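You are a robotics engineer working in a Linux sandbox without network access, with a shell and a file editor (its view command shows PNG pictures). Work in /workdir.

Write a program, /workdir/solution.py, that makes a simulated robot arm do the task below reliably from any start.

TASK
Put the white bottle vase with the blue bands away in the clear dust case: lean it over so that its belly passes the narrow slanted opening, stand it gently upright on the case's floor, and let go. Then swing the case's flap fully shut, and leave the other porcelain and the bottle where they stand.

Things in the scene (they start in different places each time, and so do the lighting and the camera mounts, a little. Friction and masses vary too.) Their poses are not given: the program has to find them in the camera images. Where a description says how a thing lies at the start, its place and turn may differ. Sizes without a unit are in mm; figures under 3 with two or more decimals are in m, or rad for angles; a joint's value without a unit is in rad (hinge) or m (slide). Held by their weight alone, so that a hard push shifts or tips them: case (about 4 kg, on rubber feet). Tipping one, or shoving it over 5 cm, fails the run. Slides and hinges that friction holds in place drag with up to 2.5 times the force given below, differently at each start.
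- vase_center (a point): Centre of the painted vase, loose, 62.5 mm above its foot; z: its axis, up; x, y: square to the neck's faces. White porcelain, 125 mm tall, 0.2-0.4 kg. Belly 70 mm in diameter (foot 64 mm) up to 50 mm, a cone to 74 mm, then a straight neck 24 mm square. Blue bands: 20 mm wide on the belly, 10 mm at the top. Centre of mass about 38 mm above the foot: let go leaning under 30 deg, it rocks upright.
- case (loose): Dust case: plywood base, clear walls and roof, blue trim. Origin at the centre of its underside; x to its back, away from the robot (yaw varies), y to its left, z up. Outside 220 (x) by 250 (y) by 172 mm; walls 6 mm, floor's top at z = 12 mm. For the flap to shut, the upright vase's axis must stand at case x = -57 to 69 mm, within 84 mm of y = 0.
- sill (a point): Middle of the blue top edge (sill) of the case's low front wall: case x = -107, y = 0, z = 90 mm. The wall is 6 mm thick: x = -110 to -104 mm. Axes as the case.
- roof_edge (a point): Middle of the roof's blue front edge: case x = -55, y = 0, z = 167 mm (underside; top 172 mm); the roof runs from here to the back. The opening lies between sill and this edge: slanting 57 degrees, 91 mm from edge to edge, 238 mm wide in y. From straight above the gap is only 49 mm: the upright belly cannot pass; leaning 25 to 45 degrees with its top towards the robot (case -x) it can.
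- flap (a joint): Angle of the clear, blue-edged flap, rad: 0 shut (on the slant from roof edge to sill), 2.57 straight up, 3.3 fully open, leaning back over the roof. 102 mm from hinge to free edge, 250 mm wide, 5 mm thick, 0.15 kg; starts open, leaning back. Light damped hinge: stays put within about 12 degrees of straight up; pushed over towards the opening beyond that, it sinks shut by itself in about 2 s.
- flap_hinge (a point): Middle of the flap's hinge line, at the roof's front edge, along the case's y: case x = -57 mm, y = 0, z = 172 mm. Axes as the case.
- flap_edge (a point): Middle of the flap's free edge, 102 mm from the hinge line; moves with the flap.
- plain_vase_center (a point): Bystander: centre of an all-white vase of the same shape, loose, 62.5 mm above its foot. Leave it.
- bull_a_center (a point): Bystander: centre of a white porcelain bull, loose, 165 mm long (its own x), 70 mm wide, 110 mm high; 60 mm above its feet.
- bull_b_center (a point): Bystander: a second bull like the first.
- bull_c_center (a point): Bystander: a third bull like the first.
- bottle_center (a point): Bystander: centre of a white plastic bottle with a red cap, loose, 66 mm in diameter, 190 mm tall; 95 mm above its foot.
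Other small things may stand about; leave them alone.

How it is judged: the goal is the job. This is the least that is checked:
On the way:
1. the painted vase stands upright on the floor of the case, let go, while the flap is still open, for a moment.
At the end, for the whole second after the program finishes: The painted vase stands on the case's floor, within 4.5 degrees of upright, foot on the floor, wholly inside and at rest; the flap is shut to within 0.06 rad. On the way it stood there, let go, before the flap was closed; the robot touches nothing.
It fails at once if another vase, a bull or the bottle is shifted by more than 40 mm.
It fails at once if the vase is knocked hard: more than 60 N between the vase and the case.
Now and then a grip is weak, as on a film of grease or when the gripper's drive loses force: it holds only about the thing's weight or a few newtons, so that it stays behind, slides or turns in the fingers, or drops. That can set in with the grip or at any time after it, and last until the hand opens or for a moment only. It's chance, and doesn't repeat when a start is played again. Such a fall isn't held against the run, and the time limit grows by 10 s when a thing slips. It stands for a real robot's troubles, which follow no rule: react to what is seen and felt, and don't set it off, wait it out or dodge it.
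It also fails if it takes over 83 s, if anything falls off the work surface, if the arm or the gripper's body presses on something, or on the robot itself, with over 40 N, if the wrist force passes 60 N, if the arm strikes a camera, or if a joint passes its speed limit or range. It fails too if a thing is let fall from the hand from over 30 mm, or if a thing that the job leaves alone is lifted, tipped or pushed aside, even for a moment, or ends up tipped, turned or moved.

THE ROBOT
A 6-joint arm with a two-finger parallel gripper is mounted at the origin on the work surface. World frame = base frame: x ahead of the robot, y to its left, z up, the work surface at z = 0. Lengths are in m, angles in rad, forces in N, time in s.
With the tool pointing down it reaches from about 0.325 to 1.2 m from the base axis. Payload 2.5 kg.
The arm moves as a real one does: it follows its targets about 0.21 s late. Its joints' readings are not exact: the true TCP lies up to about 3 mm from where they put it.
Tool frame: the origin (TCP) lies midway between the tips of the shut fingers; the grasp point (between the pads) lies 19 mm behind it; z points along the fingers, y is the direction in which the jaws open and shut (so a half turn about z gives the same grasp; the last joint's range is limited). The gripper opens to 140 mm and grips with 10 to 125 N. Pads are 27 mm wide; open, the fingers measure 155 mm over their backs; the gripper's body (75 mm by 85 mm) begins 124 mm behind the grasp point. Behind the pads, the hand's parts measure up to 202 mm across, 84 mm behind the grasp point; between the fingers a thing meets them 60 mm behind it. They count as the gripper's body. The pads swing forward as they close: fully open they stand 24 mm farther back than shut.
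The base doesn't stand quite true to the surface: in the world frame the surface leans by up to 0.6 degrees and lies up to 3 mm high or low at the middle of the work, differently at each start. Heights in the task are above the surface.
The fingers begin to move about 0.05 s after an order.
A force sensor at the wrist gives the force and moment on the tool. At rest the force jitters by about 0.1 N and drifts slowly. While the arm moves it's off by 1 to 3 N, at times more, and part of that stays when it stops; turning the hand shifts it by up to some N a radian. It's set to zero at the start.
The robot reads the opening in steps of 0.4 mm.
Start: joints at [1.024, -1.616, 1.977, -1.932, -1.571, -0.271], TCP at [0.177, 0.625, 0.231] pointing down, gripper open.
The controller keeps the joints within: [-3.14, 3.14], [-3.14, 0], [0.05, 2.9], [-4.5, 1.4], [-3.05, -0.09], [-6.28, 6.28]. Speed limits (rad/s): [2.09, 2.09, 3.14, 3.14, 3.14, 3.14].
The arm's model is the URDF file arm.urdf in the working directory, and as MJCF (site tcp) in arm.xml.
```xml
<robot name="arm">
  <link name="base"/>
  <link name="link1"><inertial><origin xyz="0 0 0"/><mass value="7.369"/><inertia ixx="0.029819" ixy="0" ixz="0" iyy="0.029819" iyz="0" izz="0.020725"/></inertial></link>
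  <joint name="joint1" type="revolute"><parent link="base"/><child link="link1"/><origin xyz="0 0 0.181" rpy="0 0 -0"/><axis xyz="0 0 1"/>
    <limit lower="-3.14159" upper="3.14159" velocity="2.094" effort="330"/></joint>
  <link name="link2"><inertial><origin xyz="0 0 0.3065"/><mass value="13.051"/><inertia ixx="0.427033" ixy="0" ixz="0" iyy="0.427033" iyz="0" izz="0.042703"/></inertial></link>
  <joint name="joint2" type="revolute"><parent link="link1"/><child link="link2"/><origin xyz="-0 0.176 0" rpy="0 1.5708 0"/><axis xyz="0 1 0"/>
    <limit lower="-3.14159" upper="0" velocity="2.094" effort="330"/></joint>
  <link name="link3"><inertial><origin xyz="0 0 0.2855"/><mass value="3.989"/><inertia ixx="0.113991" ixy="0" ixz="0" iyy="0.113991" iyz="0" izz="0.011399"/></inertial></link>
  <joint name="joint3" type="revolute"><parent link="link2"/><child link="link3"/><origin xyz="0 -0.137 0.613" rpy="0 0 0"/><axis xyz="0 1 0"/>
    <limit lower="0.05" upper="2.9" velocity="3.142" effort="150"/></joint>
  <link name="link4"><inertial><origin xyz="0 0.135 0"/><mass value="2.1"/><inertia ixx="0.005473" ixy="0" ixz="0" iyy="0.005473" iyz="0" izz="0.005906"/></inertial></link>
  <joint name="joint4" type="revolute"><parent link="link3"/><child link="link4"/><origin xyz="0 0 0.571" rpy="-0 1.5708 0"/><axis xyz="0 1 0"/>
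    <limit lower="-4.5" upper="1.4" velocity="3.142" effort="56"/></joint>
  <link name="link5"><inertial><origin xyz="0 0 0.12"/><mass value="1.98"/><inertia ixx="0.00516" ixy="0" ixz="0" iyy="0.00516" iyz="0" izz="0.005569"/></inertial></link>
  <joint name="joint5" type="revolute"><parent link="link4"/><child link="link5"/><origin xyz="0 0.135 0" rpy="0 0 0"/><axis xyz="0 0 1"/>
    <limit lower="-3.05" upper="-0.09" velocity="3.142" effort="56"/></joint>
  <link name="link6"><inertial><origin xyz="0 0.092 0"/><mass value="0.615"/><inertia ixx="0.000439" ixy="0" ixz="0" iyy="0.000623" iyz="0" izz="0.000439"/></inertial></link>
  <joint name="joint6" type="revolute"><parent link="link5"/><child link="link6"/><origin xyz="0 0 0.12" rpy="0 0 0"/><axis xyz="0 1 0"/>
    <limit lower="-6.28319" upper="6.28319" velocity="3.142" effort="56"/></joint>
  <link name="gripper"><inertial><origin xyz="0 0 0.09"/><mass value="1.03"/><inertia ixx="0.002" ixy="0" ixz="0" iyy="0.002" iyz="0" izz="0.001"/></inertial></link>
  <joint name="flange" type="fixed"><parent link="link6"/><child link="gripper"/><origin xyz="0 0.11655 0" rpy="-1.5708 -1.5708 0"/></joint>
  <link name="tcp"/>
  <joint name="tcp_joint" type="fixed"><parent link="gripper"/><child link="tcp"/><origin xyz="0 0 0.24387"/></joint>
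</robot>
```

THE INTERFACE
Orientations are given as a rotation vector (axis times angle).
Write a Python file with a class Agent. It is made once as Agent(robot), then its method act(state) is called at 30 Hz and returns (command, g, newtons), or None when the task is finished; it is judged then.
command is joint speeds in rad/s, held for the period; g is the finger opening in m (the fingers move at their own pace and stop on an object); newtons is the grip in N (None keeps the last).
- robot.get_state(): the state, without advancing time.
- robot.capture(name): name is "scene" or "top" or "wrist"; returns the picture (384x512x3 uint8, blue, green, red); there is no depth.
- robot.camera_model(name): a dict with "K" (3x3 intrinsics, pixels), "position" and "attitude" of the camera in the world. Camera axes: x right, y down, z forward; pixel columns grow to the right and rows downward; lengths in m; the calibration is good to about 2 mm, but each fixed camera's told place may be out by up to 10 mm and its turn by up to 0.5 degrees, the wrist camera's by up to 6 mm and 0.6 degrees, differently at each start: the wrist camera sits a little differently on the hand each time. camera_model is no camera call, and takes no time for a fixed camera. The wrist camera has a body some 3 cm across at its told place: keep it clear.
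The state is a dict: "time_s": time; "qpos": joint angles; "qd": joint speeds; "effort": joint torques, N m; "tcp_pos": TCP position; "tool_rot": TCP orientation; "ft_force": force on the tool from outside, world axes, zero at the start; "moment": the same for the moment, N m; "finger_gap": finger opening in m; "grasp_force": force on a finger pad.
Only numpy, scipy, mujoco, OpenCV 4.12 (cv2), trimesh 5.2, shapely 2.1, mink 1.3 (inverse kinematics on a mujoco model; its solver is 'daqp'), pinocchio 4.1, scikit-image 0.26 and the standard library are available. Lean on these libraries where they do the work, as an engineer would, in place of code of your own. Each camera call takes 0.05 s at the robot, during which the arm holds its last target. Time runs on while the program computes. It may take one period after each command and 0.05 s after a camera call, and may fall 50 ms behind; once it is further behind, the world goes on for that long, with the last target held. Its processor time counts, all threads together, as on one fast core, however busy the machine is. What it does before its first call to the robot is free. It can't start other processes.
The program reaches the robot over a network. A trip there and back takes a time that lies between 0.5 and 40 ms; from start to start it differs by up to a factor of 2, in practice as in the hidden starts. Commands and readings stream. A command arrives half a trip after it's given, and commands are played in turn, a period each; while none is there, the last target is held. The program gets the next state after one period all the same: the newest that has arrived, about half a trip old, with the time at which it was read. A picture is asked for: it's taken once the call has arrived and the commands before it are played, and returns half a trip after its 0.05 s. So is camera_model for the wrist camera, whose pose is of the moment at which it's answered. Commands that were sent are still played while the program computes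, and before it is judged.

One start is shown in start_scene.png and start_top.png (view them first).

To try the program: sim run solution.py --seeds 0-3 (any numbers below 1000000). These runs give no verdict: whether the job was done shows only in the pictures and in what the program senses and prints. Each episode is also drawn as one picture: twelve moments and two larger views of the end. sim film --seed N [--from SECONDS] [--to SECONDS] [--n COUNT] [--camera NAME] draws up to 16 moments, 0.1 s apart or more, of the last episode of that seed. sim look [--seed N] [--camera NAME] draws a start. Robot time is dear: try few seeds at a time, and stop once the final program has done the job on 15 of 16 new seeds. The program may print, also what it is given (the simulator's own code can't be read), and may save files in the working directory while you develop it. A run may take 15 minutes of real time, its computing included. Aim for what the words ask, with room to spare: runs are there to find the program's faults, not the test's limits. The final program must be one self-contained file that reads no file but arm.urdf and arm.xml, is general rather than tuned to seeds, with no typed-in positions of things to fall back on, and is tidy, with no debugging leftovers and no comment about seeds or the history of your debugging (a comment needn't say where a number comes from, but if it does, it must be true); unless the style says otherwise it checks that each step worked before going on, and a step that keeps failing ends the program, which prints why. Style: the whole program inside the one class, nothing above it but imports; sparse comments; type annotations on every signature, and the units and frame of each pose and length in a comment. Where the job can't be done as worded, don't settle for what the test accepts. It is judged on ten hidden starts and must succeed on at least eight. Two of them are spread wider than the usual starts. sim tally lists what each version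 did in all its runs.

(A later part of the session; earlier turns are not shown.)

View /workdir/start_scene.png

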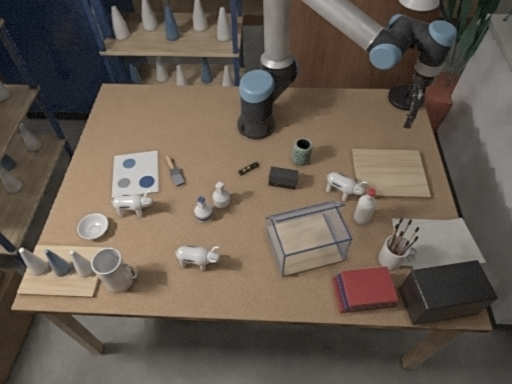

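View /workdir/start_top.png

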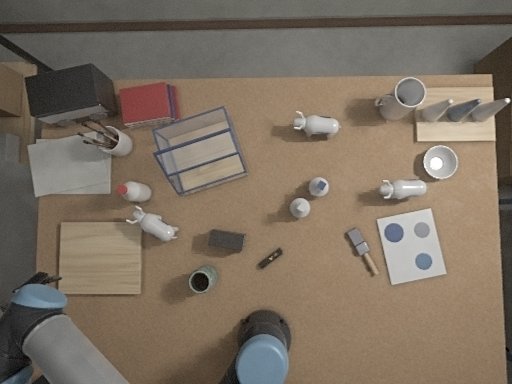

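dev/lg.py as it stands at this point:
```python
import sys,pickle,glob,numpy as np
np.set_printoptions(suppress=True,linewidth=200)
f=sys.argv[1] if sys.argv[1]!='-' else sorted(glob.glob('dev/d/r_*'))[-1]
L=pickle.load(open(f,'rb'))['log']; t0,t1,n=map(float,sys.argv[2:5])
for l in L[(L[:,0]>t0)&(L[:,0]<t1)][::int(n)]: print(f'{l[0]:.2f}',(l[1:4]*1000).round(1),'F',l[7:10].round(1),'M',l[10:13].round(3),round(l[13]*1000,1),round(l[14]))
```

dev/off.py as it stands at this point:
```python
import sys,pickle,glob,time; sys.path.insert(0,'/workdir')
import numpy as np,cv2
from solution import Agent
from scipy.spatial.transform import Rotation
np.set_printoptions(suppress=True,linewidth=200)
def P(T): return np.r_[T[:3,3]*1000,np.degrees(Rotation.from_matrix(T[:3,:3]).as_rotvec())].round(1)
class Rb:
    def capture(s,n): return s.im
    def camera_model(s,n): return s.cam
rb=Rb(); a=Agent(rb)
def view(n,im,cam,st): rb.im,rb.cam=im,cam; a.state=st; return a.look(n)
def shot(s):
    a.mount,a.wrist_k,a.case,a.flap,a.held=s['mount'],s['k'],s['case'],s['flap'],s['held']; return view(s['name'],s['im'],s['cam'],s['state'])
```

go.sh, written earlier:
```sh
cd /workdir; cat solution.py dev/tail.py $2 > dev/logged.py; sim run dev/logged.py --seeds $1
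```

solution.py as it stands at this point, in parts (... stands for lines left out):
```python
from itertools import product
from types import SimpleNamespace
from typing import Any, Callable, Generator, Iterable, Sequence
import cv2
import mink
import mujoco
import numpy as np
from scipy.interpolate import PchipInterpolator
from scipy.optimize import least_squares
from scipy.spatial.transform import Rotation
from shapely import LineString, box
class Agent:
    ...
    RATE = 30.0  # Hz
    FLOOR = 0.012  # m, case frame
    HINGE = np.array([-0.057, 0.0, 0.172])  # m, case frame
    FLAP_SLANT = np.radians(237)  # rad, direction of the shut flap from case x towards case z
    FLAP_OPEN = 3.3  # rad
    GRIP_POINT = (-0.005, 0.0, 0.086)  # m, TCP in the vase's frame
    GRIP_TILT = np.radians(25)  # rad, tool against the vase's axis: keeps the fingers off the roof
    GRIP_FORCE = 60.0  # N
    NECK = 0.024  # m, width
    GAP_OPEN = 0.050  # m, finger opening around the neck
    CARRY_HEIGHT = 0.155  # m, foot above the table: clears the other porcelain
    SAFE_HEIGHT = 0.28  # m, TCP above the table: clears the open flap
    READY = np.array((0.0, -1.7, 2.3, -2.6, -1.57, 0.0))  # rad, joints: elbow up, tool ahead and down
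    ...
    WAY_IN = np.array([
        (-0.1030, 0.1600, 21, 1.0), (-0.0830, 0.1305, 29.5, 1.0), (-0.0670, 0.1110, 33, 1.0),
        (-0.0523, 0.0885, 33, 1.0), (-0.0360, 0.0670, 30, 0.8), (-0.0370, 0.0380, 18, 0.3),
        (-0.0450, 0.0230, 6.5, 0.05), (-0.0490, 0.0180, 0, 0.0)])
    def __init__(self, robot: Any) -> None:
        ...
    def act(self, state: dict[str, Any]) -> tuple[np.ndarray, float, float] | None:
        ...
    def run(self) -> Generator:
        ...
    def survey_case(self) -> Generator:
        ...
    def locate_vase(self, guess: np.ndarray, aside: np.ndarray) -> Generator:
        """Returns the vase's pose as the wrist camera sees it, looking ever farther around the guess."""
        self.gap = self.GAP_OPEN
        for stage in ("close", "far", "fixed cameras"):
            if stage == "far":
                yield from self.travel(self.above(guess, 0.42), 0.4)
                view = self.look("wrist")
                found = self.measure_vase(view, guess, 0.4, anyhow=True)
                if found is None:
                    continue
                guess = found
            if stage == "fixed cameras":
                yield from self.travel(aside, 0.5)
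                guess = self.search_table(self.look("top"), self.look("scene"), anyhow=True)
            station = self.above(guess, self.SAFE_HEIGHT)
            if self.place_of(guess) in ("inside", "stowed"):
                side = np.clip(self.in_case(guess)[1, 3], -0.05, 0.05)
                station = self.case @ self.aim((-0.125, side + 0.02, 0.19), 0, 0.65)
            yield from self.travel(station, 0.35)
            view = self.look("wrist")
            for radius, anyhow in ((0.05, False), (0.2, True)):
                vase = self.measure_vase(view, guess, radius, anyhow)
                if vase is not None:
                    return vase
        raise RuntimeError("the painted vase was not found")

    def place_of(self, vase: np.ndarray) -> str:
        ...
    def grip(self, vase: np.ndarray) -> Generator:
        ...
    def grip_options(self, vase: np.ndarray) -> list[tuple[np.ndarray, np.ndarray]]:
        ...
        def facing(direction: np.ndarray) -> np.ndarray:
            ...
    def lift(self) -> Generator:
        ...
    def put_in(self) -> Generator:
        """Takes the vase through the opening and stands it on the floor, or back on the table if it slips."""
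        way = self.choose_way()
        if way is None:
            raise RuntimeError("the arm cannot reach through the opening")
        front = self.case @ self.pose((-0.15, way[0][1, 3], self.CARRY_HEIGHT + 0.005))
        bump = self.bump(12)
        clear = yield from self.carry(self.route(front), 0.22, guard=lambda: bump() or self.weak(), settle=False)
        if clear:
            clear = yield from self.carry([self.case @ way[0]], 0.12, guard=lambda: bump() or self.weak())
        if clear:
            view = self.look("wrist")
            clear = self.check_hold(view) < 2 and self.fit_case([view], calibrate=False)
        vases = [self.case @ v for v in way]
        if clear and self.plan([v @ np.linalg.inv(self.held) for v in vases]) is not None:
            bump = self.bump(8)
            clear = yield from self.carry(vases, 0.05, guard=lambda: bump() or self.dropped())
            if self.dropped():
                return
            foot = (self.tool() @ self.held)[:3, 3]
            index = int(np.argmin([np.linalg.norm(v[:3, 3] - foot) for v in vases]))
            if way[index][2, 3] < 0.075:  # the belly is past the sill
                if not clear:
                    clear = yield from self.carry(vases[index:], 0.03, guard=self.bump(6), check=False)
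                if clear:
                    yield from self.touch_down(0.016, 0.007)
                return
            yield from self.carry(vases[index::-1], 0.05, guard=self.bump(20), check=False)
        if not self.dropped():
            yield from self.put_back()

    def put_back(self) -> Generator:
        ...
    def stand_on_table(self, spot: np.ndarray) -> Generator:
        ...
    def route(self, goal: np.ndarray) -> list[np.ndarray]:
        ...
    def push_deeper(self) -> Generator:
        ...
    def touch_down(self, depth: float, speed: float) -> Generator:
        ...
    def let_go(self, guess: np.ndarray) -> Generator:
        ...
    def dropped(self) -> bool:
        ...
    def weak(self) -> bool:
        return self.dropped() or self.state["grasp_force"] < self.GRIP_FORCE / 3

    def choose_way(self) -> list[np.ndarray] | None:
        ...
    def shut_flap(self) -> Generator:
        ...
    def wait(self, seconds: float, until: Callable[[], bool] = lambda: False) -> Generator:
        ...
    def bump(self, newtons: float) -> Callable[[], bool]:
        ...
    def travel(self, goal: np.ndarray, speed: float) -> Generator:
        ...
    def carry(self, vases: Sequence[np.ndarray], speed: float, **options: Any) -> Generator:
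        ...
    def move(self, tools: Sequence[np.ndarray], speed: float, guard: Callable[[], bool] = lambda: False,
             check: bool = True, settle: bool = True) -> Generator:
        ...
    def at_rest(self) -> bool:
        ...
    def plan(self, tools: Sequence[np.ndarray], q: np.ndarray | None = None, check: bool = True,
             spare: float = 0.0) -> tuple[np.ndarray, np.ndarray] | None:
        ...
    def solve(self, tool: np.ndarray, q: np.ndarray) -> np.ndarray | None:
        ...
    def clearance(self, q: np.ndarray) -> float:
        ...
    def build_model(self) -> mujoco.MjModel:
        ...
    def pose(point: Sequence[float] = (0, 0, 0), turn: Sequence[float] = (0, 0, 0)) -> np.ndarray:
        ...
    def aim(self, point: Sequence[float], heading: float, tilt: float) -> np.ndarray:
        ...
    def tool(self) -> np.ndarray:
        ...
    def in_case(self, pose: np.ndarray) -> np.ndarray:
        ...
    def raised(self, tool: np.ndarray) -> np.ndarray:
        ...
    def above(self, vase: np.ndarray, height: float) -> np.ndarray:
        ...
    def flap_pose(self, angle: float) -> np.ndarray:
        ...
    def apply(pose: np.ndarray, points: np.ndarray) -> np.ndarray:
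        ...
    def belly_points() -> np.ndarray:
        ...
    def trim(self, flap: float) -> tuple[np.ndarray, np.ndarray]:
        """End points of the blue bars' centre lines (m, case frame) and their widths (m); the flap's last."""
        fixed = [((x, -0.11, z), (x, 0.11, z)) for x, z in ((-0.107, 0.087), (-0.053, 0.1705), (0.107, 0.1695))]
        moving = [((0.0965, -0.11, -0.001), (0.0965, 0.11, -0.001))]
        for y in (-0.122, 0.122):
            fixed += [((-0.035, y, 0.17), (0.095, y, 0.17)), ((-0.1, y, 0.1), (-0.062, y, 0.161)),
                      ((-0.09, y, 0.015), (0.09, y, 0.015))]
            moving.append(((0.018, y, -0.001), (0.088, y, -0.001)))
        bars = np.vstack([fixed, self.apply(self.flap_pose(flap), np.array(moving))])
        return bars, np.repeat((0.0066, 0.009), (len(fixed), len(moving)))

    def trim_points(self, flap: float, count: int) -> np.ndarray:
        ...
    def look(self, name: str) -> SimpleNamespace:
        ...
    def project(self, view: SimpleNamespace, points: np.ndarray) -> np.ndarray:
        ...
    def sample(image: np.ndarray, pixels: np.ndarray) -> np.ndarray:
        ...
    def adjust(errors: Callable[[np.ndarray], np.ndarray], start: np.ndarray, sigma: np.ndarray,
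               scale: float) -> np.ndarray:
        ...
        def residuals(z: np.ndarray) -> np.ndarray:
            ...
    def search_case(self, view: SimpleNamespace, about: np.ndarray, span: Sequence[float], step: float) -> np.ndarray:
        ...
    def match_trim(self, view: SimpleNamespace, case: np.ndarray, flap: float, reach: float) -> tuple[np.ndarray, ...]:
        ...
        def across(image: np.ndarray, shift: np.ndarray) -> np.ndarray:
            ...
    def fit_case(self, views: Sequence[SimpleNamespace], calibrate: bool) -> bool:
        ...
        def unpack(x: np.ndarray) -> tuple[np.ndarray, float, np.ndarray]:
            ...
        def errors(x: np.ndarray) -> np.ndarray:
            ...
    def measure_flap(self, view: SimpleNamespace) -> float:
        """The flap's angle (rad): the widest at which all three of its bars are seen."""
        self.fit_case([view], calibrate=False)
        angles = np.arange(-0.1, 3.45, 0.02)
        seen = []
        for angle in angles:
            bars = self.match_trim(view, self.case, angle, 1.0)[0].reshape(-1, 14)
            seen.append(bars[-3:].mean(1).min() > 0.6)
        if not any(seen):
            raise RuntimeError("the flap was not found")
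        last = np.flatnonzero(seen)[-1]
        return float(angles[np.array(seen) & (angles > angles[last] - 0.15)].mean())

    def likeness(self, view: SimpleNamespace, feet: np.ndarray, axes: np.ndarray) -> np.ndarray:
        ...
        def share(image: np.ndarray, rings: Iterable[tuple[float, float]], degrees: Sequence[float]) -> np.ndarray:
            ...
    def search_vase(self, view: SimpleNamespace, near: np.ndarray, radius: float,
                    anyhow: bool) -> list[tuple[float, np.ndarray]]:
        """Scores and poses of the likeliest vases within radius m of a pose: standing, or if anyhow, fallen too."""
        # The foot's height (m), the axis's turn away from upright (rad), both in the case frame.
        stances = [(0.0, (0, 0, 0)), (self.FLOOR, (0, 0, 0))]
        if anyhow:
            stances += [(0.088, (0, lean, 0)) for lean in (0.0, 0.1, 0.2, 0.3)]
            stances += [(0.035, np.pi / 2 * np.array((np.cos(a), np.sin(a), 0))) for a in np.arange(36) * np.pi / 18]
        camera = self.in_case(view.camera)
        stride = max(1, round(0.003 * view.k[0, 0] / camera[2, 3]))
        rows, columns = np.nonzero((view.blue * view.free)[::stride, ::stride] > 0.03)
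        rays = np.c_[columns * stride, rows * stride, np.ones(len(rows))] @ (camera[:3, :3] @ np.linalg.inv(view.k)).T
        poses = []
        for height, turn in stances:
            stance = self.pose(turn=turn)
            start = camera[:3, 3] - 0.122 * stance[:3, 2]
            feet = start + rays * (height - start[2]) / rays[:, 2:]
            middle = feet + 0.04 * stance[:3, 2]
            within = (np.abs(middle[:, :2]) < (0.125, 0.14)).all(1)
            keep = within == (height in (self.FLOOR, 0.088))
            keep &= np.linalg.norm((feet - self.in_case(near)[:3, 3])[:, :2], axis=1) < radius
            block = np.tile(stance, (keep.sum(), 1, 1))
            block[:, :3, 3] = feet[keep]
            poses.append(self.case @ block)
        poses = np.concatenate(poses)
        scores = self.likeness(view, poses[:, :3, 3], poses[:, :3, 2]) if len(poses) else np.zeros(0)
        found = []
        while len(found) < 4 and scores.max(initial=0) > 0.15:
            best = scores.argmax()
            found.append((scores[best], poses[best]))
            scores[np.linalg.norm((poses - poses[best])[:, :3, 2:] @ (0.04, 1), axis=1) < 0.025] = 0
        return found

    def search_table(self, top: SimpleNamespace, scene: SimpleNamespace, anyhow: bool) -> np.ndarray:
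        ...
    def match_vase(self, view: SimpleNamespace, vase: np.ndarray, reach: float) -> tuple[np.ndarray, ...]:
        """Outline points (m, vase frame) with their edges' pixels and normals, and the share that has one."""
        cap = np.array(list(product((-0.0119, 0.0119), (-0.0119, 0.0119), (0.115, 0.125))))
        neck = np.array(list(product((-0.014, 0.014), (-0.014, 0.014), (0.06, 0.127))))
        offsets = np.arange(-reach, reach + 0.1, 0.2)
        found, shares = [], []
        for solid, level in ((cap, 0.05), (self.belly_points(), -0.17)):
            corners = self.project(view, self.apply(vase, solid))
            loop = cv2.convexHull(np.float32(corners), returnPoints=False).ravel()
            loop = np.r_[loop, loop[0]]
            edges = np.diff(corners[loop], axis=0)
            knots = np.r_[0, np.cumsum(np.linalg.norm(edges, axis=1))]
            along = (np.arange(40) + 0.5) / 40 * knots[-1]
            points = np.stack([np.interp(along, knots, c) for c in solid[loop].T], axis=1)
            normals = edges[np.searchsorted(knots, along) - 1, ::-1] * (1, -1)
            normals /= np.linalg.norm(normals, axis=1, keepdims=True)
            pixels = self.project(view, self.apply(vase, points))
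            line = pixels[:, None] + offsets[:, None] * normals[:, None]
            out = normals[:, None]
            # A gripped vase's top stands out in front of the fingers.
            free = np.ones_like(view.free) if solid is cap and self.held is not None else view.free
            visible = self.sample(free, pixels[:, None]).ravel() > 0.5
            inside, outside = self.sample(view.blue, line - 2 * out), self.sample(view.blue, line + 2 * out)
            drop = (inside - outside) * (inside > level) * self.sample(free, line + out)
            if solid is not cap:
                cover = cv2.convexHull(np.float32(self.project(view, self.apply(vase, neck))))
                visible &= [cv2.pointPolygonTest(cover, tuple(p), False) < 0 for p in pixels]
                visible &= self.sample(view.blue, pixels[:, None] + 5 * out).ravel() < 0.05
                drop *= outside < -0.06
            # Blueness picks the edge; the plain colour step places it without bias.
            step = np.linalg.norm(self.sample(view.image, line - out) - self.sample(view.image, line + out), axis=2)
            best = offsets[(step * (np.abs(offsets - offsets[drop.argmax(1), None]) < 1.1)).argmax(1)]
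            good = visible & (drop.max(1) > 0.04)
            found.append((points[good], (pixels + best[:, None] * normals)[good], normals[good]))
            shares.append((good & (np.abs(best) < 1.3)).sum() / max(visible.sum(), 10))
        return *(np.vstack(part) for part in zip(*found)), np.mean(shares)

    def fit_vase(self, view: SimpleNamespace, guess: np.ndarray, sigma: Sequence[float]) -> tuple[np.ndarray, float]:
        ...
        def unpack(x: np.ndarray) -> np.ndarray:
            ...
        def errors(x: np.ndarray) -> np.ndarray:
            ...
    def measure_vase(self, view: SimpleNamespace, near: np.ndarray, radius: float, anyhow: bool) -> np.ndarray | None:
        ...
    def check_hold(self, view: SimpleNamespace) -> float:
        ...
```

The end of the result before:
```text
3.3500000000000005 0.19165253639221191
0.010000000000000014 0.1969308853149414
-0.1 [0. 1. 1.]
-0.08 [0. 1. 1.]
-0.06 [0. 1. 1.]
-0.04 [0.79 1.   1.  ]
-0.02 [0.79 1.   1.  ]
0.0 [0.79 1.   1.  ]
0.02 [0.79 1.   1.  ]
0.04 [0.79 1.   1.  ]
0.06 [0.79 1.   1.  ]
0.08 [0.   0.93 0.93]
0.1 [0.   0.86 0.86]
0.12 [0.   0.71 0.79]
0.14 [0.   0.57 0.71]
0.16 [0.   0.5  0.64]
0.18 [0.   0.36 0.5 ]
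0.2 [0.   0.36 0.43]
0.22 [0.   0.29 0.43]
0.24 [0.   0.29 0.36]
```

```bash
cd /workdir; sh dev/go.sh 1-4 | sed 's/array//g'
```

```text
seed 1: ran (50.69 s, 0.47 s of it while the program computed)
  peaks (forces smoothed over 0.04 s; joint_speed as a share of its limit): {'wrist_N': 6.12, 'joint_speed': 0.54}
  printed:
      7.2 case True [626.3 187.5  -0.2   0.    0.4  21.1] d [ 4.2 -1.1 -0.2  0.1  0.4 -0.1] flap 3.334 [ 2.7 -0.8 -0.1  0.2  0.3  0. ]
      9.1 vase (0.05, False) ('table', ([-103.2, -244.4,    0. ,   -0.1,    0.1,    8.2]), ([  5.8, -12. ,  -0. ])) [0.91, 0.93, 0.82]
     13.6 hold 0.16 [-0.9  0.3 -0.1 -0.1  0.4  0.5] [0.94] gap 0.023205 22.8
     15.7 guard [-104.2 -243.8   14.3   -0.2    0.5    7.7] [-1.  -0.4 -2.3] 0.022848 19
     19.4 vase (0.05, False) ('table', ([-102.9, -244.7,   -0. ,   -0. ,    0.2,    6.7]), ([  1.5,  -0.4, -14.4])) [0.97, 0.97, 0.86]
     23.9 hold 0.19 [-0.6  0.3 -0.7 -0.   0.3 -0.9] [0.97] gap 0.021777 59.5
     25.4 hold 0.06 [-0.7  0.3 -0.9 -0.   0.3 -1.3] [0.97] gap 0.021777 59.0
     25.4 way [-103.3  -35.8  160.2    6.9  -20.9    7.3]
     30.0 hold 0.18 [-1.3  0.1 -0.2 -0.2  0.6 -1.1] [0.8] gap 0.021777 59.0
     30.0 case True  d [ 0.4 -0.1  1.3  0.   0.   0. ] flap 3.35 
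     38.5 guard [-49.3 -39.8  10.8   0.    0.    0. ] [-1.6 -0.1  0.3] 0.021777 59
     41.7 vase (0.05, False) ('stowed', ([-47.7, -40. ,  11.9,  -0.1,   0. ,  -0.2]), ([1.6, 0.3, 1.1])) [0.55, 0.59, 0.56, 0.29, 0.16, 0.02]
     49.3 case True  d [-1.4  0.1  0.1  0.   0.  -0. ] flap 3.352 
     49.3 flap 0.01
     49.3 end cpu 1.7 /workdir/dev/d/r_1799226464252860259.pkl
seed 2: ran (40.52 s, 0.42 s of it while the program computed)
  peaks (forces smoothed over 0.04 s; joint_speed as a share of its limit): {'wrist_N': 6.04, 'joint_speed': 0.48}
  printed:
      7.1 case True [626.7 224.5  -0.8   0.3   0.   -8.5] d [-1.1  5.4 -0.8  0.3  0.1 -0.5] flap 3.319 [-2.3 -2.3  0.3  0.1  0.1 -0.3]
      9.5 vase (0.05, False) ('table', ([  84. , -447.9,   -0.1,   -0.2,   -0.1,   -7.4]), ([-9.7,  1.1, -3.2])) [1.0, 0.84, 1.0]
     13.6 hold 0.21 [-0.6  0.7 -0.5  0.1  0.2  0.5] [0.96] gap 0.021777 59.7
     14.7 hold 0.04 [-0.8  0.7 -0.3  0.   0.2  0.8] [0.96] gap 0.021777 59.4
     14.7 way [-103.    0.  160.    0.  -21.    0.]
     20.2 hold 0.37 [-0.8  0.3 -1.8 -0.   0.4  0.9] [0.92] gap 0.021777 59.4
     20.2 case True  d [ 0.7  0.   0.5  0.   0.  -0.3] flap 3.336 
     28.2 guard [-49.   -0.   10.6  -0.    0.    0. ] [-0.8 -0.4  0.7] 0.021777 60
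     31.4 vase (0.05, False) ('stowed', ([-47. ,  -0.5,  12. ,   0.1,   0.2,  87.4]), ([ 1.8, -0.8,  1.4])) [0.61, 0.63, 0.63, 0.11, 0.05, 0.05, 0.12, 0.06, 0.06]
     39.1 case True  d [-2.2 -0.   1.2  0.   0.   0.2] flap 3.338 
     39.1 flap 0.01
     39.1 end cpu 1.6 /workdir/dev/d/r_1799226438197164773.pkl
seed 3: ran (41.48 s, 0.43 s of it while the program computed)
  peaks (forces smoothed over 0.04 s; joint_speed as a share of its limit): {'wrist_N': 5.86, 'joint_speed': 0.56}
  printed:
      7.4 case True [646.9  65.6  -0.4   0.1  -0.2   8.6] d [ 1.   0.5 -0.4  0.1 -0.2  0.2] flap 3.319 [-1.5 -0.   2.1  0.   0.4 -0.1]
      9.4 vase (0.05, False) ('table', ([-201. , -308.8,   -0. ,   -0.2,   -0.1,    6.8]), ([-1.9,  9.7, -1.9])) [1.0, 1.0, 0.82]
     14.2 hold 0.44 [ 0.1  0.9 -1.7  0.4  0.2  1. ] [0.89] gap 0.021777 59.3
     15.5 hold 0.38 [ 0.4  1.3 -3.2  0.7  0.2  1.5] [0.95] gap 0.021777 59.0
     15.5 way [-104.2    8.3  160.8   13.8  -20.8   14.6]
     20.6 hold 0.18 [-0.8  1.1 -3.3  0.6  0.7  1.1] [0.91] gap 0.021777 59.0
     20.6 case True  d [ 0.5 -0.1  0.7  0.   0.  -0. ] flap 3.337 
     29.2 guard [-49.4   0.1   9.2   0.    0.   -0. ] [-0.5 -0.5  0.5] 0.021777 59
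     32.3 vase (0.05, False) ('stowed', ([-49. ,  -0.4,  12. ,   0.1,   0. ,  87.8]), ([ 0.5, -0.5,  2.8])) [0.82, 0.8, 0.86, 0.08, 0.09, 0.07, 0.71, 0.05, 0.11, 0.12, 0.09, 0.12]
     40.0 case True  d [-3.   0.1  0.9  0.   0.   0.2] flap 3.339 
     40.0 flap -0.01
     40.0 end cpu 1.5 /workdir/dev/d/r_1799226434667912375.pkl
seed 4: ran (40.88 s, 0.68 s of it while the program computed)
  peaks (forces smoothed over 0.04 s; joint_speed as a share of its limit): {'wrist_N': 6.05, 'joint_speed': 0.54}
  printed:
      7.5 case True [639.9  89.8  -0.1  -0.    0.4  -8.5] d [-1.7 -2.5 -0.1 -0.1  0.4  0.8] flap 3.326 [-0.8  4.2 -1.6  0.2  0.2  0. ]
      9.8 vase (0.05, False) ('table', ([ -36.2, -269.8,   -0. ,   -0.3,   -0.1,   19.2]), ([ 9.6, -0.2,  0.4])) [0.97, 0.96, 0.72]
     14.2 hold 0.18 [-0.4  0.7 -0.7  0.3  0.3  1. ] [0.95] gap 0.021777 59.2
     15.4 hold 0.14 [-0.4  0.8 -1.2  0.3  0.3  1.2] [0.95] gap 0.021777 58.8
     15.4 way [-103.   40.  160.    0.  -21.    0.]
     20.3 hold 0.09 [-0.4  0.5 -1.5  0.3  0.2  1.9] [0.88] gap 0.021777 58.8
     20.3 case True  d [ 0.6  0.2  0.3 -0.   0.  -0.1] flap 3.356 
     28.4 guard [-49.   40.    9.9  -0.    0.   -0. ] [ 0.5  1.4 -0. ] 0.021777 59
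     31.6 vase (0.05, False) ('stowed', ([-48.3,  40.2,  12. ,   0.1,   0.1,  88.1]), ([0.7, 0.1, 2.1])) [0.66, 0.72, 0.76, 0.14, 0.06, 0.1, 0.06, 0.1, 0.11, 0.21, 0.08, 0.05]
     39.4 case True  d [-3.5  0.1  0.8 -0.   0.  -0. ] flap 3.361 
     39.4 flap -0.01
     39.4 end cpu 1.7 /workdir/dev/d/r_1799226444298899028.pkl
seed 1 drawn, picture: /workdir/pics/film_9_1.png
seed 2 drawn, picture: /workdir/pics/film_9_2.png
seed 3 drawn, picture: /workdir/pics/film_9_3.png
seed 4 drawn, picture: /workdir/pics/film_9_4.png
4 run
```

```bash
cd /workdir; python3 dev/lg.py dev/d/r_1799226464252860259.pkl 12.2 16.5 4; cat > dev/t6.py <<'E'
from off import *
ims=[]
for f in sorted(glob.glob('dev/d/r_*'))[int(sys.argv[1]):]:
    S=pickle.load(open(f,'rb'))['shots']; s=S[-2]; v=shot(s); T=max(s['fits'],key=lambda f:f[1])[0]
    T2=a.measure_vase(v,T,.05,False); print(a.search_vase(v,T,.05,False)[0][0].round(2),P(a.in_case(T2)),a.match_vase(v,T2,3)[3].round(2),end=' '); T=T2
    k=4; c=np.int32(a.project(v,a.apply(T,np.array([0,0,.08]))))-62; im=cv2.resize(s['im'][c[1]:c[1]+125,c[0]:c[0]+125],None,fx=k,fy=k,interpolation=cv2.INTER_CUBIC); im0=im.copy()
    p=a.match_vase(v,T,3); cap=np.array([(x,y,z) for x in(-.012,.012) for y in(-.012,.012) for z in(.115,.125)])
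    for so in(cap,a.belly_points()): cv2.polylines(im,[cv2.convexHull(np.int32(((a.project(v,a.apply(T,so))-c+.5)*k-.5)*16))],True,(0,255,0),1,cv2.LINE_AA,4)
    for u in (p[1]-c+.5)*k-.5: cv2.circle(im,tuple(np.int32(u)),2,(0,0,255),-1)
    ims.append(np.vstack([im,cv2.resize(s['im'],(500,375))]))
    v=shot(S[-1]); a.fit_case=lambda *x,**k:0; print(a.measure_flap(v))
cv2.imwrite('m.png',np.hstack(ims[:4]))
E
python3 dev/t6.py -4
```

View /workdir/m.png

```text
12.21 [599.5 -87.8 122.1] F [-1.2 -0.1  0.2] M [-0.467  0.869 -0.002] 50.0 0
12.34 [602.8 -85.9 113.8] F [-0.8 -0.7 -0.5] M [-0.47   0.865  0.001] 50.0 0
12.47 [606.  -84.  105.5] F [-1.5 -0.3 -0.4] M [-0.47   0.869  0.003] 50.0 0
12.61 [609.2 -82.1  97.5] F [-1.2 -0.1 -0.3] M [-0.465  0.866 -0.002] 50.0 0
12.74 [611.6 -80.6  91. ] F [-1.5 -0.6 -0.1] M [-0.47   0.867  0.005] 50.0 0
12.88 [613.  -79.7  87.5] F [-1.  -0.2 -0.7] M [-0.467  0.876  0.   ] 50.0 0
13.01 [613.5 -79.4  86.3] F [-1.2 -0.6 -0.3] M [-0.465  0.874  0.001] 50.0 0
13.14 [613.6 -79.4  86. ] F [-1.2 -0.3 -0.2] M [-0.467  0.87   0.006] 50.0 0
13.28 [613.7 -79.4  85.9] F [-1.3 -0.4 -0.4] M [-0.473  0.871  0.003] 40.0 0
13.41 [613.9 -79.5  86.1] F [-0.8 -1.2  2.2] M [-0.425  0.387 -0.1  ] 21.8 59
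13.54 [613.9 -79.5  86.1] F [-1.4 -0.4  3.1] M [-0.156  0.485 -0.017] 21.8 59
13.72 [613.8 -79.4  86. ] F [-0.7 -0.6  0.6] M [-0.425  0.591 -0.075] 23.2 19
13.86 [613.8 -79.4  86. ] F [-0.6 -0.5  0.4] M [-0.451  0.604 -0.081] 23.2 19
13.99 [613.7 -79.4  86.2] F [-0.5 -0.7 -2.1] M [-0.686  0.928 -0.08 ] 23.2 19
14.12 [613.6 -79.3  87.9] F [-0.6 -0.6 -2.3] M [-0.687  0.939 -0.083] 23.2 19
14.26 [613.7 -79.4  91.8] F [-1.  -0.8 -1.6] M [-0.628  0.968 -0.052] 23.2 17
14.39 [613.8 -79.4  96.4] F [-1.1 -0.5 -1.6] M [-0.545  0.968 -0.033] 23.2 16
14.53 [613.8 -79.4  99.3] F [-1.1 -0.2 -2. ] M [-0.558  0.982 -0.028] 23.2 17
14.66 [613.8 -79.4 100.4] F [-0.8 -0.3 -2.1] M [-0.597  0.972 -0.044] 23.2 19
14.79 [613.7 -79.4 100.8] F [-0.6 -0.5 -2.1] M [-0.635  0.944 -0.061] 22.8 19
14.93 [613.7 -79.4 100.9] F [-0.8 -0.5 -2.2] M [-0.653  0.953 -0.056] 22.8 19
15.06 [613.7 -79.4 100.8] F [-0.7 -0.3 -1.7] M [-0.567  0.914 -0.046] 22.8 19
15.19 [613.9 -79.5 100.7] F [-0.9 -0.7  1.3] M [-0.388  0.521 -0.078] 22.8 19
15.32 [614.  -79.6 100.1] F [-1.3 -0.9  1.3] M [-0.439  0.657 -0.076] 22.8 19
15.46 [613.9 -79.5 100.2] F [-1.  -0.4 -2. ] M [-0.563  1.028 -0.033] 22.8 19
15.59 [613.9 -79.5 100.4] F [-1.  -0.5 -2.3] M [-0.592  1.052 -0.032] 22.8 19
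15.72 [613.9 -79.5 100.4] F [-1.3 -0.3 -0.8] M [-0.446  0.899  0.008] 25.3 0
15.86 [614.  -79.5 100.6] F [-1.4 -0.2 -0.6] M [-0.465  0.867  0.007] 50.0 0
15.99 [614.  -79.5 100.6] F [-1.3 -0.4 -0.7] M [-0.466  0.872  0.003] 50.0 0
16.12 [613.7 -79.7 101.2] F [-1.3 -0.4 -1. ] M [-0.462  0.866  0.002] 50.0 0
16.26 [612.2 -80.4 104.7] F [-1.   0.1 -0.9] M [-0.464  0.878  0.007] 50.0 0
16.39 [609.1 -82.2 112.5] F [-0.9  0.  -0.8] M [-0.468  0.88   0.001] 50.0 0
0.54 [-49.   -0.4  12.    0.1   0.   87.8] 0.86 0.030000000000000016
0.5 [-47.   -0.5  12.    0.1   0.2  87.4] 0.63 0.030000000000000016
0.48 [-48.3  40.2  12.    0.1   0.1  88.1] 0.76 0.030000000000000016
0.5 [-47.7 -40.   11.9  -0.1   0.   -0.2] 0.59 0.030000000000000016
```

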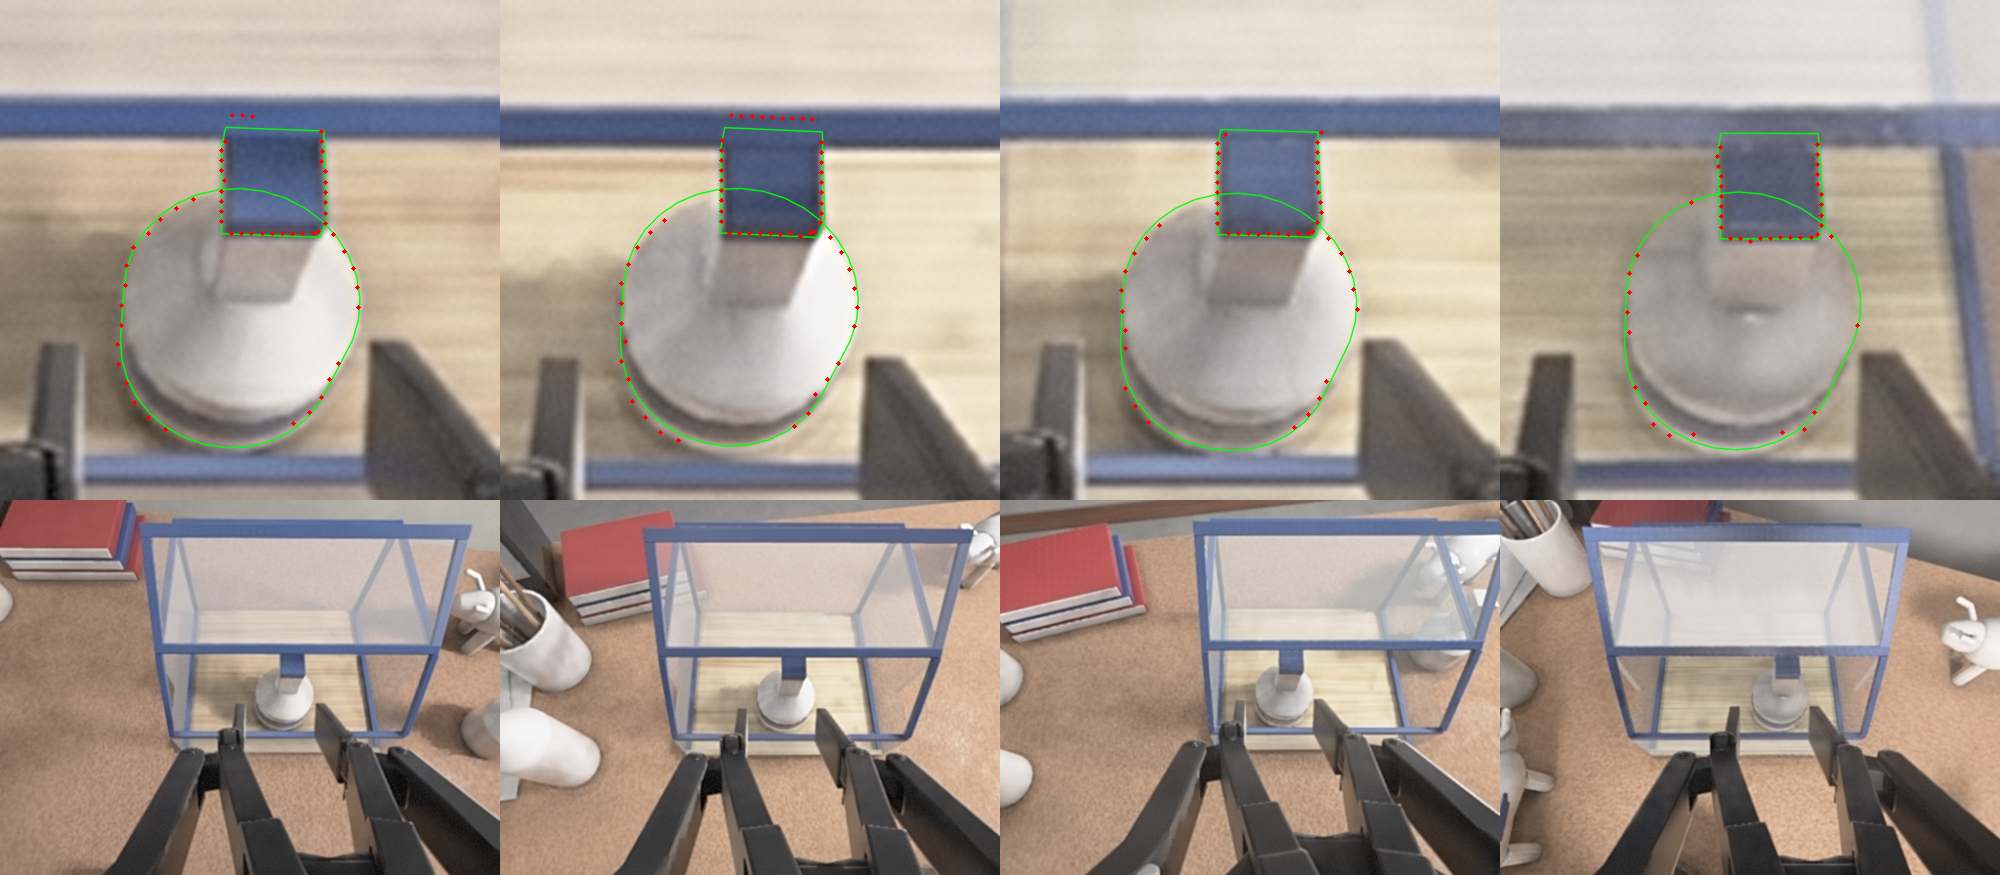

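```bash
cd /workdir; cat > dev/ed.py <<'E'
s=open('/workdir/solution.py').read()
def between(a,b,new):
    global s
    i=s.index(a); j=s.index(b,i) if b else len(s); s=s[:i]+new+s[j:]
def rep(a,b):
    global s
    assert s.count(a)==1,(s.count(a),a); s=s.replace(a,b)
def save(): open('/workdir/solution.py','w').write(s)
E
cat > dev/e2.py <<'E'
from ed import *
rep("self.GRIP_FORCE / 3","self.GRIP_FORCE / 2")
rep("        self.fit_case([view], calibrate=False)\n        angles","        angles")
rep("((0.0965, -0.11, -0.001), (0.0965, 0.11, -0.001))","((0.0965, -0.11, -0.003), (0.0965, 0.11, -0.003))")
rep("((0.018, y, -0.001), (0.088, y, -0.001))","((0.018, y, -0.003), (0.088, y, -0.003))")
rep("            clear = self.check_hold(view) < 2 and self.fit_case([view], calibrate=False)\n","            clear = self.check_hold(view) < 2\n            self.fit_case([view], calibrate=False)\n")
rep('''            if self.place_of(guess) in ("inside", "stowed"):
                side = np.clip(self.in_case(guess)[1, 3], -0.05, 0.05)
                station = self.case @ self.aim((-0.125, side + 0.02, 0.19), 0, 0.65)
''','''            if self.place_of(guess) in ("perched", "inside", "stowed"):
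                side = np.clip(self.in_case(guess)[1, 3], -0.05, 0.05)
                station = self.case @ self.aim((-0.145, side + 0.02, 0.245), 0, 0.6)
''')
rep('''        fits = []
        for score''','''        hinge = self.project(view, self.apply(self.case, self.trim(self.flap)[0][1]))
        depth = np.linalg.norm(view.camera[:3, 3] - self.apply(self.case, self.HINGE))
        cv2.line(view.free, *np.int32(hinge), 0, int(0.011 * view.k[0, 0] / depth) + 1)
        fits = []
        for score''')
rep("((view.blue * view.free)[::stride, ::stride] > 0.03)","(view.blue[::stride, ::stride] > 0.03)")
rep("((cap, 0.05), (self.belly_points(), -0.17))","((cap, 0.02), (self.belly_points(), -0.17))")
rep("(drop.max(1) > 0.04)","(drop.max(1) > 0.027)")
save()
E
python3 dev/e2.py; python3 dev/t6.py -4
cat > dev/inj.py <<'E'

_L=Agent
class Agent(_L):
    n=-1
    def act(s,st):
        r=super().act(st)
        if r is None: return r
        if s.n<0 and s.held is not None and st['grasp_force']>30:
            x,y,z=s.in_case(s.tool()@s.held)[:3,3]
            if COND: s.n=0; s.say('INJECT',np.round([x,y,z],3))
        if 0<=s.n<DUR: s.n+=1; return r[0],GAP,r[2]
        return r
E
cat > dev/gi.sh <<'E'
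cd /workdir; (cat solution.py dev/tail.py; sed "s/COND/$2/; s/DUR/${3:-10}/; s/GAP,/${4:-0.032},/" dev/inj.py) > dev/injected.py; sim run dev/injected.py --seeds $1 | sed 's/array//g' | cut -c1-230
E
sh dev/gi.sh 5 'x>-0.112 and abs(y)<.06'; sh dev/gi.sh 6 'z<0.075 and abs(y)<.06 and x>-0.1'
```

```text
0.64 [-49.2  -0.4  12.1   0.2   0.1  88.4] 0.98 0.010000000000000014
0.54 [-47.4  -0.3  12.   -0.    0.1  -4.3] 0.81 0.010000000000000014
0.59 [-48.2  40.1  12.   -0.1   0.1  -2.5] 0.9 0.010000000000000014
0.52 [-47.7 -40.3  11.9  -0.1   0.1  90.4] 0.81 0.010000000000000014
seed 5: ran (16.36 s, 0.28 s of it while the program computed)
  peaks (forces smoothed over 0.04 s; joint_speed as a share of its limit): {'wrist_N': 4.58, 'joint_speed': 0.5}
  printed:
      7.0 case True [593.2 255.5  -0.4   0.4   0.2  -1.9] d [-5.7 -2.8 -0.4  0.4  0.2  0.3] flap 3.302 [-3.2  5.4  0.7 -0.1  0.3 -0.2]
      9.6 vase (0.05, False) ('table', ([-130.7, -421.8,   -0.1,   -0.1,    0.1,   52.9]), ([ 2.1, -2.1, -3.1])) [0.92, 0.92, 0.94]
     13.8 hold 0.44 [-0.3  0.6 -1.7  0.1  0.3  0.2] [0.97] gap 0.021777 59.7
     15.0 hold 0.13 [-0.5  0.8 -2.2  0.2  0.4  0.3] [0.97] gap 0.021777 59.4
     15.0 way [-103.    0.  160.    0.  -21.    0.]
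    Stopped at 15.0 s: the arm has no clear path
     15.0 end cpu 0.9 /workdir/dev/d/r_1799226554405581714.pkl
seed 5 drawn, picture: /workdir/pics/film_10_5.png
1 run
seed 6: ran (16.85 s, 0.41 s of it while the program computed)
  peaks (forces smoothed over 0.04 s; joint_speed as a share of its limit): {'wrist_N': 7.03, 'joint_speed': 0.58}
  printed:
      7.3 case True [558.6 208.2   0.4   0.2   0.4   1.3] d [-3.4  0.3  0.4  0.2  0.4  0.4] flap 3.3 [-2.6  0.6  6.4  0.2  0.2  0.1]
      9.5 vase (0.05, False) ('table', ([  35.4, -386.3,   -0.1,   -0.3,   -0.1,   34.6]), ([ 0.9,  4.5, -1.4])) [0.97, 1.0, 1.0]
     14.3 hold 0.08 [-0.4  0.4 -0.2  0.2  0.2  1. ] [0.96] gap 0.021777 58.8
     15.5 hold 0.06 [-0.5  0.4 -0.4  0.1  0.3  1.1] [0.97] gap 0.021777 58.5
     15.5 way [-103.3   -4.2  160.2   -6.9  -20.9   -7.3]
    Stopped at 15.5 s: the arm has no clear path
     15.5 end cpu 0.9 /workdir/dev/d/r_1799226588757334580.pkl
seed 6 drawn, picture: /workdir/pics/film_11_6.png
1 run
```

```bash
cd /workdir; cat > dev/mc.py <<'E'
import sys,traceback,collections; sys.path.insert(0,'/workdir')
import numpy as np, mujoco
from scipy.spatial.transform import Rotation as R
from solution import Agent
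from multiprocessing import Pool
np.set_printoptions(suppress=True,precision=3,linewidth=200)
MODE=sys.argv[2] if len(sys.argv)>2 else ''
class Rb:
    def camera_model(s,n): return dict(K=np.eye(3),position=np.zeros(3),attitude=np.zeros(3))
class Fake(Agent):
    def look(s,n): return None
    def search_case(s,*a): return s.tcase
    def search_table(s,*a,**k): return s.tv
    def fit_case(s,*a,**k): return True
    def measure_vase(s,*a,**k): return s.tv
    def fit_vase(s,*a): return s.tv,1
    def check_hold(s,v):
        if MODE=='back' and s.in_case(s.tv)[2,2]<.95 and not s.did: s.did=1; return 9
        return 0
    def measure_flap(s,v): s.ok=True; return 0
def one(seed):
    g=np.random.default_rng(seed); a=Fake(Rb()); a.ok=False; a.did=0
    c=(g.uniform(.53,.70),g.uniform(0.0,.3),g.uniform(-.55,.55)); a.tcase=a.pose((c[0],c[1],0),(0,0,c[2])); a.case=a.tcase
    while 1:
        a.tv=a.pose((g.uniform(.42,.75),g.uniform(-.33,.05),0),(0,0,g.uniform(0,6.28))); l=a.in_case(a.tv)[:3,3]
        if max(abs(l[0])-.11,abs(l[1])-.125)>.055: break
    v0=a.tv[:3,3]; m=a.model; d=mujoco.MjData(m); q=np.array([1.024,-1.616,1.977,-1.932,-1.571,-.271]); t=0; held=None; vm=0; q6=0;drop=False
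    a.job=a.run()
    try:
        while t<120:
            d.qpos[:]=q; mujoco.mj_kinematics(m,d); T=np.eye(4); T[:3,:3]=d.site_xmat[0].reshape(3,3); T[:3,3]=d.site_xpos[0]; F=np.zeros(3)
            if a.held is None: held=None; drop=False
            elif not drop:
                a.tv=T@a.held; l=a.in_case(a.tv); fl=.012 if max(abs(l[:2,3]))<.1 else 0
                if l[2,2]>.9: F[2]=max(0,fl-l[2,3])*5000
                if MODE in('lie','perch','in') and not a.did and abs(l[1,3])<.06 and l[0,3]>{'lie':-.12,'perch':-.085,'in':-.05}[MODE]:
                    a.did=1; drop=True
                    if MODE=='lie':
                        h=g.uniform(0,6.28); ax=np.array([np.cos(h),np.sin(h),0]); mid=np.array([g.uniform(-.27,-.15)-max(0,ax[0])*.06,g.uniform(-.2,.1),.035])
                        a.tv=a.case@a.pose(mid-.04*ax,np.cross([0,0,1],ax)*np.pi/2); v0=a.tv[:3,3]
                    if MODE=='perch': a.tv=a.case@a.pose((-.092,l[1,3],.088),(0,.2,0))
                    if MODE=='in': a.tv=a.case@a.pose((-.065,l[1,3]+g.uniform(-.03,.03),.012),(0,0,g.uniform(0,2)))
            gr=a.gap<.02 and not drop
            a.state=dict(time_s=t,qpos=q,tcp_pos=T[:3,3].copy(),tool_rot=R.from_matrix(T[:3,:3]).as_rotvec(),ft_force=F,finger_gap=.022 if gr else a.gap,grasp_force=60*gr)
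            tg=next(a.job,None)
            if tg is None: break
            vm=max(vm,abs(tg-a.q).max()*30); a.q=tg; q=q+(tg-q)*.25; t+=1/30; q6=max(q6,abs(q[5]))
        return ('ok' if a.ok else 'long',round(t,1),round(vm,2),round(q6,1))
    except RuntimeError as e:
        return (' > '.join(f'{f.name}:{f.lineno}' for f in traceback.extract_tb(e.__traceback__)[2:-1] or traceback.extract_tb(e.__traceback__)[-1:]),seed,np.array(c),v0)
if __name__=='__main__':
    rs=Pool(4).map(one,range(int(sys.argv[1])))
    ok=np.array([r[1:] for r in rs if r[0]=='ok']); print(MODE,collections.Counter(r[0] for r in rs)); print('t,v,q6 mean/max',ok.mean(0),ok.max(0))
    for r in sorted([r for r in rs if r[0]!='ok'],key=lambda r:r[0])[:int(sys.argv[3]) if len(sys.argv)>3 else 30]: print(*r)
E
OMP_NUM_THREADS=1 python3 dev/mc.py 200 '' 70
```

```text
 Counter({'ok': 121, 'put_in:206 > carry:371': 48, 'survey_case:109 > travel:367': 26, 'locate_vase:135 > travel:367': 5})
t,v,q6 mean/max [36.314  1.582  1.607] [38.   1.7  2.5]
locate_vase:135 > travel:367 35 [0.587 0.138 0.479] [ 0.732 -0.293  0.   ]
locate_vase:135 > travel:367 38 [0.613 0.075 0.242] [ 0.696 -0.141  0.   ]
locate_vase:135 > travel:367 116 [0.559 0.263 0.503] [ 0.734 -0.137  0.   ]
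locate_vase:135 > travel:367 129 [0.595 0.07  0.438] [ 0.72  -0.194  0.   ]
locate_vase:135 > travel:367 193 [0.616 0.076 0.224] [ 0.463 -0.305  0.   ]
put_in:206 > carry:371 0 [ 0.638  0.081 -0.505] [ 0.425 -0.021  0.   ]
put_in:206 > carry:371 6 [ 0.621  0.103 -0.144] [ 0.643 -0.205  0.   ]
put_in:206 > carry:371 12 [ 0.573  0.284 -0.342] [ 0.479 -0.197  0.   ]
put_in:206 > carry:371 16 [ 0.626  0.129 -0.447] [ 0.535 -0.094  0.   ]
put_in:206 > carry:371 18 [ 0.598  0.215 -0.241] [0.447 0.039 0.   ]
put_in:206 > carry:371 19 [ 0.601  0.278 -0.249] [ 0.44  -0.212  0.   ]
put_in:206 > carry:371 20 [ 0.578  0.138 -0.416] [ 0.592 -0.175  0.   ]
put_in:206 > carry:371 22 [ 0.592  0.06  -0.453] [ 0.578 -0.205  0.   ]
put_in:206 > carry:371 26 [ 0.614  0.07  -0.476] [ 0.629 -0.266  0.   ]
put_in:206 > carry:371 27 [ 0.649  0.094 -0.417] [ 0.423 -0.254  0.   ]
put_in:206 > carry:371 30 [ 0.57   0.129 -0.448] [ 0.528 -0.288  0.   ]
put_in:206 > carry:371 32 [ 0.557  0.172 -0.135] [ 0.527 -0.069  0.   ]
put_in:206 > carry:371 34 [ 0.531  0.262 -0.283] [ 0.635 -0.146  0.   ]
put_in:206 > carry:371 39 [ 0.615  0.162 -0.401] [ 0.521 -0.11   0.   ]
put_in:206 > carry:371 43 [ 0.641  0.013 -0.528] [ 0.668 -0.23   0.   ]
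put_in:206 > carry:371 48 [0.596 0.179 0.015] [ 0.649 -0.082  0.   ]
put_in:206 > carry:371 49 [ 0.592  0.178 -0.119] [ 0.626 -0.081  0.   ]
put_in:206 > carry:371 53 [ 0.532  0.216 -0.186] [ 0.728 -0.29   0.   ]
put_in:206 > carry:371 54 [ 0.568  0.156 -0.462] [ 0.611 -0.297  0.   ]
put_in:206 > carry:371 58 [ 0.583  0.264 -0.283] [ 0.489 -0.009  0.   ]
put_in:206 > carry:371 60 [ 0.585  0.008 -0.49 ] [ 0.562 -0.288  0.   ]
put_in:206 > carry:371 65 [ 0.538  0.155 -0.138] [ 0.512 -0.314  0.   ]
put_in:206 > carry:371 70 [ 0.595  0.217 -0.196] [ 0.739 -0.049  0.   ]
put_in:206 > carry:371 73 [ 0.614  0.091 -0.255] [ 0.745 -0.246  0.   ]
put_in:206 > carry:371 80 [ 0.655  0.006 -0.51 ] [ 0.621 -0.219  0.   ]
put_in:206 > carry:371 88 [0.565 0.211 0.207] [ 0.647 -0.078  0.   ]
put_in:206 > carry:371 90 [0.593 0.205 0.02 ] [ 0.558 -0.065  0.   ]
put_in:206 > carry:371 94 [0.571 0.237 0.244] [ 0.435 -0.205  0.   ]
put_in:206 > carry:371 103 [ 0.583  0.067 -0.35 ] [ 0.565 -0.147  0.   ]
put_in:206 > carry:371 113 [ 0.542  0.045 -0.391] [ 0.584 -0.265  0.   ]
put_in:206 > carry:371 132 [0.554 0.241 0.27 ] [ 0.711 -0.012  0.   ]
put_in:206 > carry:371 136 [ 0.552  0.021 -0.422] [ 0.732 -0.249  0.   ]
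put_in:206 > carry:371 139 [ 0.601  0.173 -0.394] [0.444 0.031 0.   ]
put_in:206 > carry:371 149 [ 0.544  0.078 -0.306] [ 0.664 -0.156  0.   ]
put_in:206 > carry:371 150 [0.531 0.279 0.313] [ 0.53  -0.069  0.   ]
put_in:206 > carry:371 152 [ 0.567  0.078 -0.496] [ 0.721 -0.189  0.   ]
put_in:206 > carry:371 155 [ 0.583  0.249 -0.152] [ 0.632 -0.236  0.   ]
put_in:206 > carry:371 156 [ 0.554  0.001 -0.443] [ 0.444 -0.233  0.   ]
put_in:206 > carry:371 157 [ 0.575  0.259 -0.117] [ 0.485 -0.204  0.   ]
put_in:206 > carry:371 160 [ 0.624  0.177 -0.158] [ 0.632 -0.089  0.   ]
put_in:206 > carry:371 161 [ 0.61   0.217 -0.288] [ 0.506 -0.107  0.   ]
put_in:206 > carry:371 167 [0.55  0.195 0.081] [ 0.471 -0.027  0.   ]
put_in:206 > carry:371 169 [ 0.611  0.229 -0.044] [ 0.654 -0.254  0.   ]
put_in:206 > carry:371 171 [0.547 0.228 0.047] [ 0.51  -0.018  0.   ]
put_in:206 > carry:371 172 [0.559 0.277 0.097] [ 0.521 -0.149  0.   ]
put_in:206 > carry:371 173 [ 0.542  0.152 -0.242] [ 0.582 -0.202  0.   ]
put_in:206 > carry:371 175 [ 0.626  0.158 -0.468] [ 0.434 -0.288  0.   ]
put_in:206 > carry:371 185 [ 0.567  0.161 -0.153] [ 0.547 -0.207  0.   ]
survey_case:109 > travel:367 2 [0.574 0.09  0.346] [ 0.45  -0.102  0.   ]
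survey_case:109 > travel:367 3 [0.545 0.071 0.331] [ 0.612 -0.294  0.   ]
survey_case:109 > travel:367 11 [0.552 0.15  0.112] [ 0.429 -0.274  0.   ]
survey_case:109 > travel:367 24 [0.586 0.122 0.082] [ 0.587 -0.116  0.   ]
survey_case:109 > travel:367 25 [ 0.557  0.    -0.312] [ 0.541 -0.329  0.   ]
survey_case:109 > travel:367 29 [0.539 0.152 0.021] [ 0.508 -0.281  0.   ]
survey_case:109 > travel:367 36 [0.561 0.119 0.433] [ 0.467 -0.205  0.   ]
survey_case:109 > travel:367 44 [ 0.551  0.077 -0.104] [ 0.74  -0.268  0.   ]
survey_case:109 > travel:367 67 [0.6   0.038 0.015] [ 0.522 -0.195  0.   ]
survey_case:109 > travel:367 71 [0.573 0.158 0.287] [ 0.629 -0.252  0.   ]
survey_case:109 > travel:367 75 [0.566 0.046 0.181] [ 0.424 -0.173  0.   ]
survey_case:109 > travel:367 83 [0.584 0.013 0.142] [ 0.521 -0.2    0.   ]
survey_case:109 > travel:367 85 [ 0.538  0.142 -0.041] [ 0.496 -0.078  0.   ]
survey_case:109 > travel:367 102 [0.557 0.176 0.356] [ 0.518 -0.07   0.   ]
survey_case:109 > travel:367 111 [0.556 0.051 0.007] [ 0.485 -0.201  0.   ]
survey_case:109 > travel:367 112 [0.55  0.253 0.329] [ 0.426 -0.301  0.   ]
survey_case:109 > travel:367 127 [ 0.541  0.063 -0.221] [ 0.72 -0.21  0.  ]
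```

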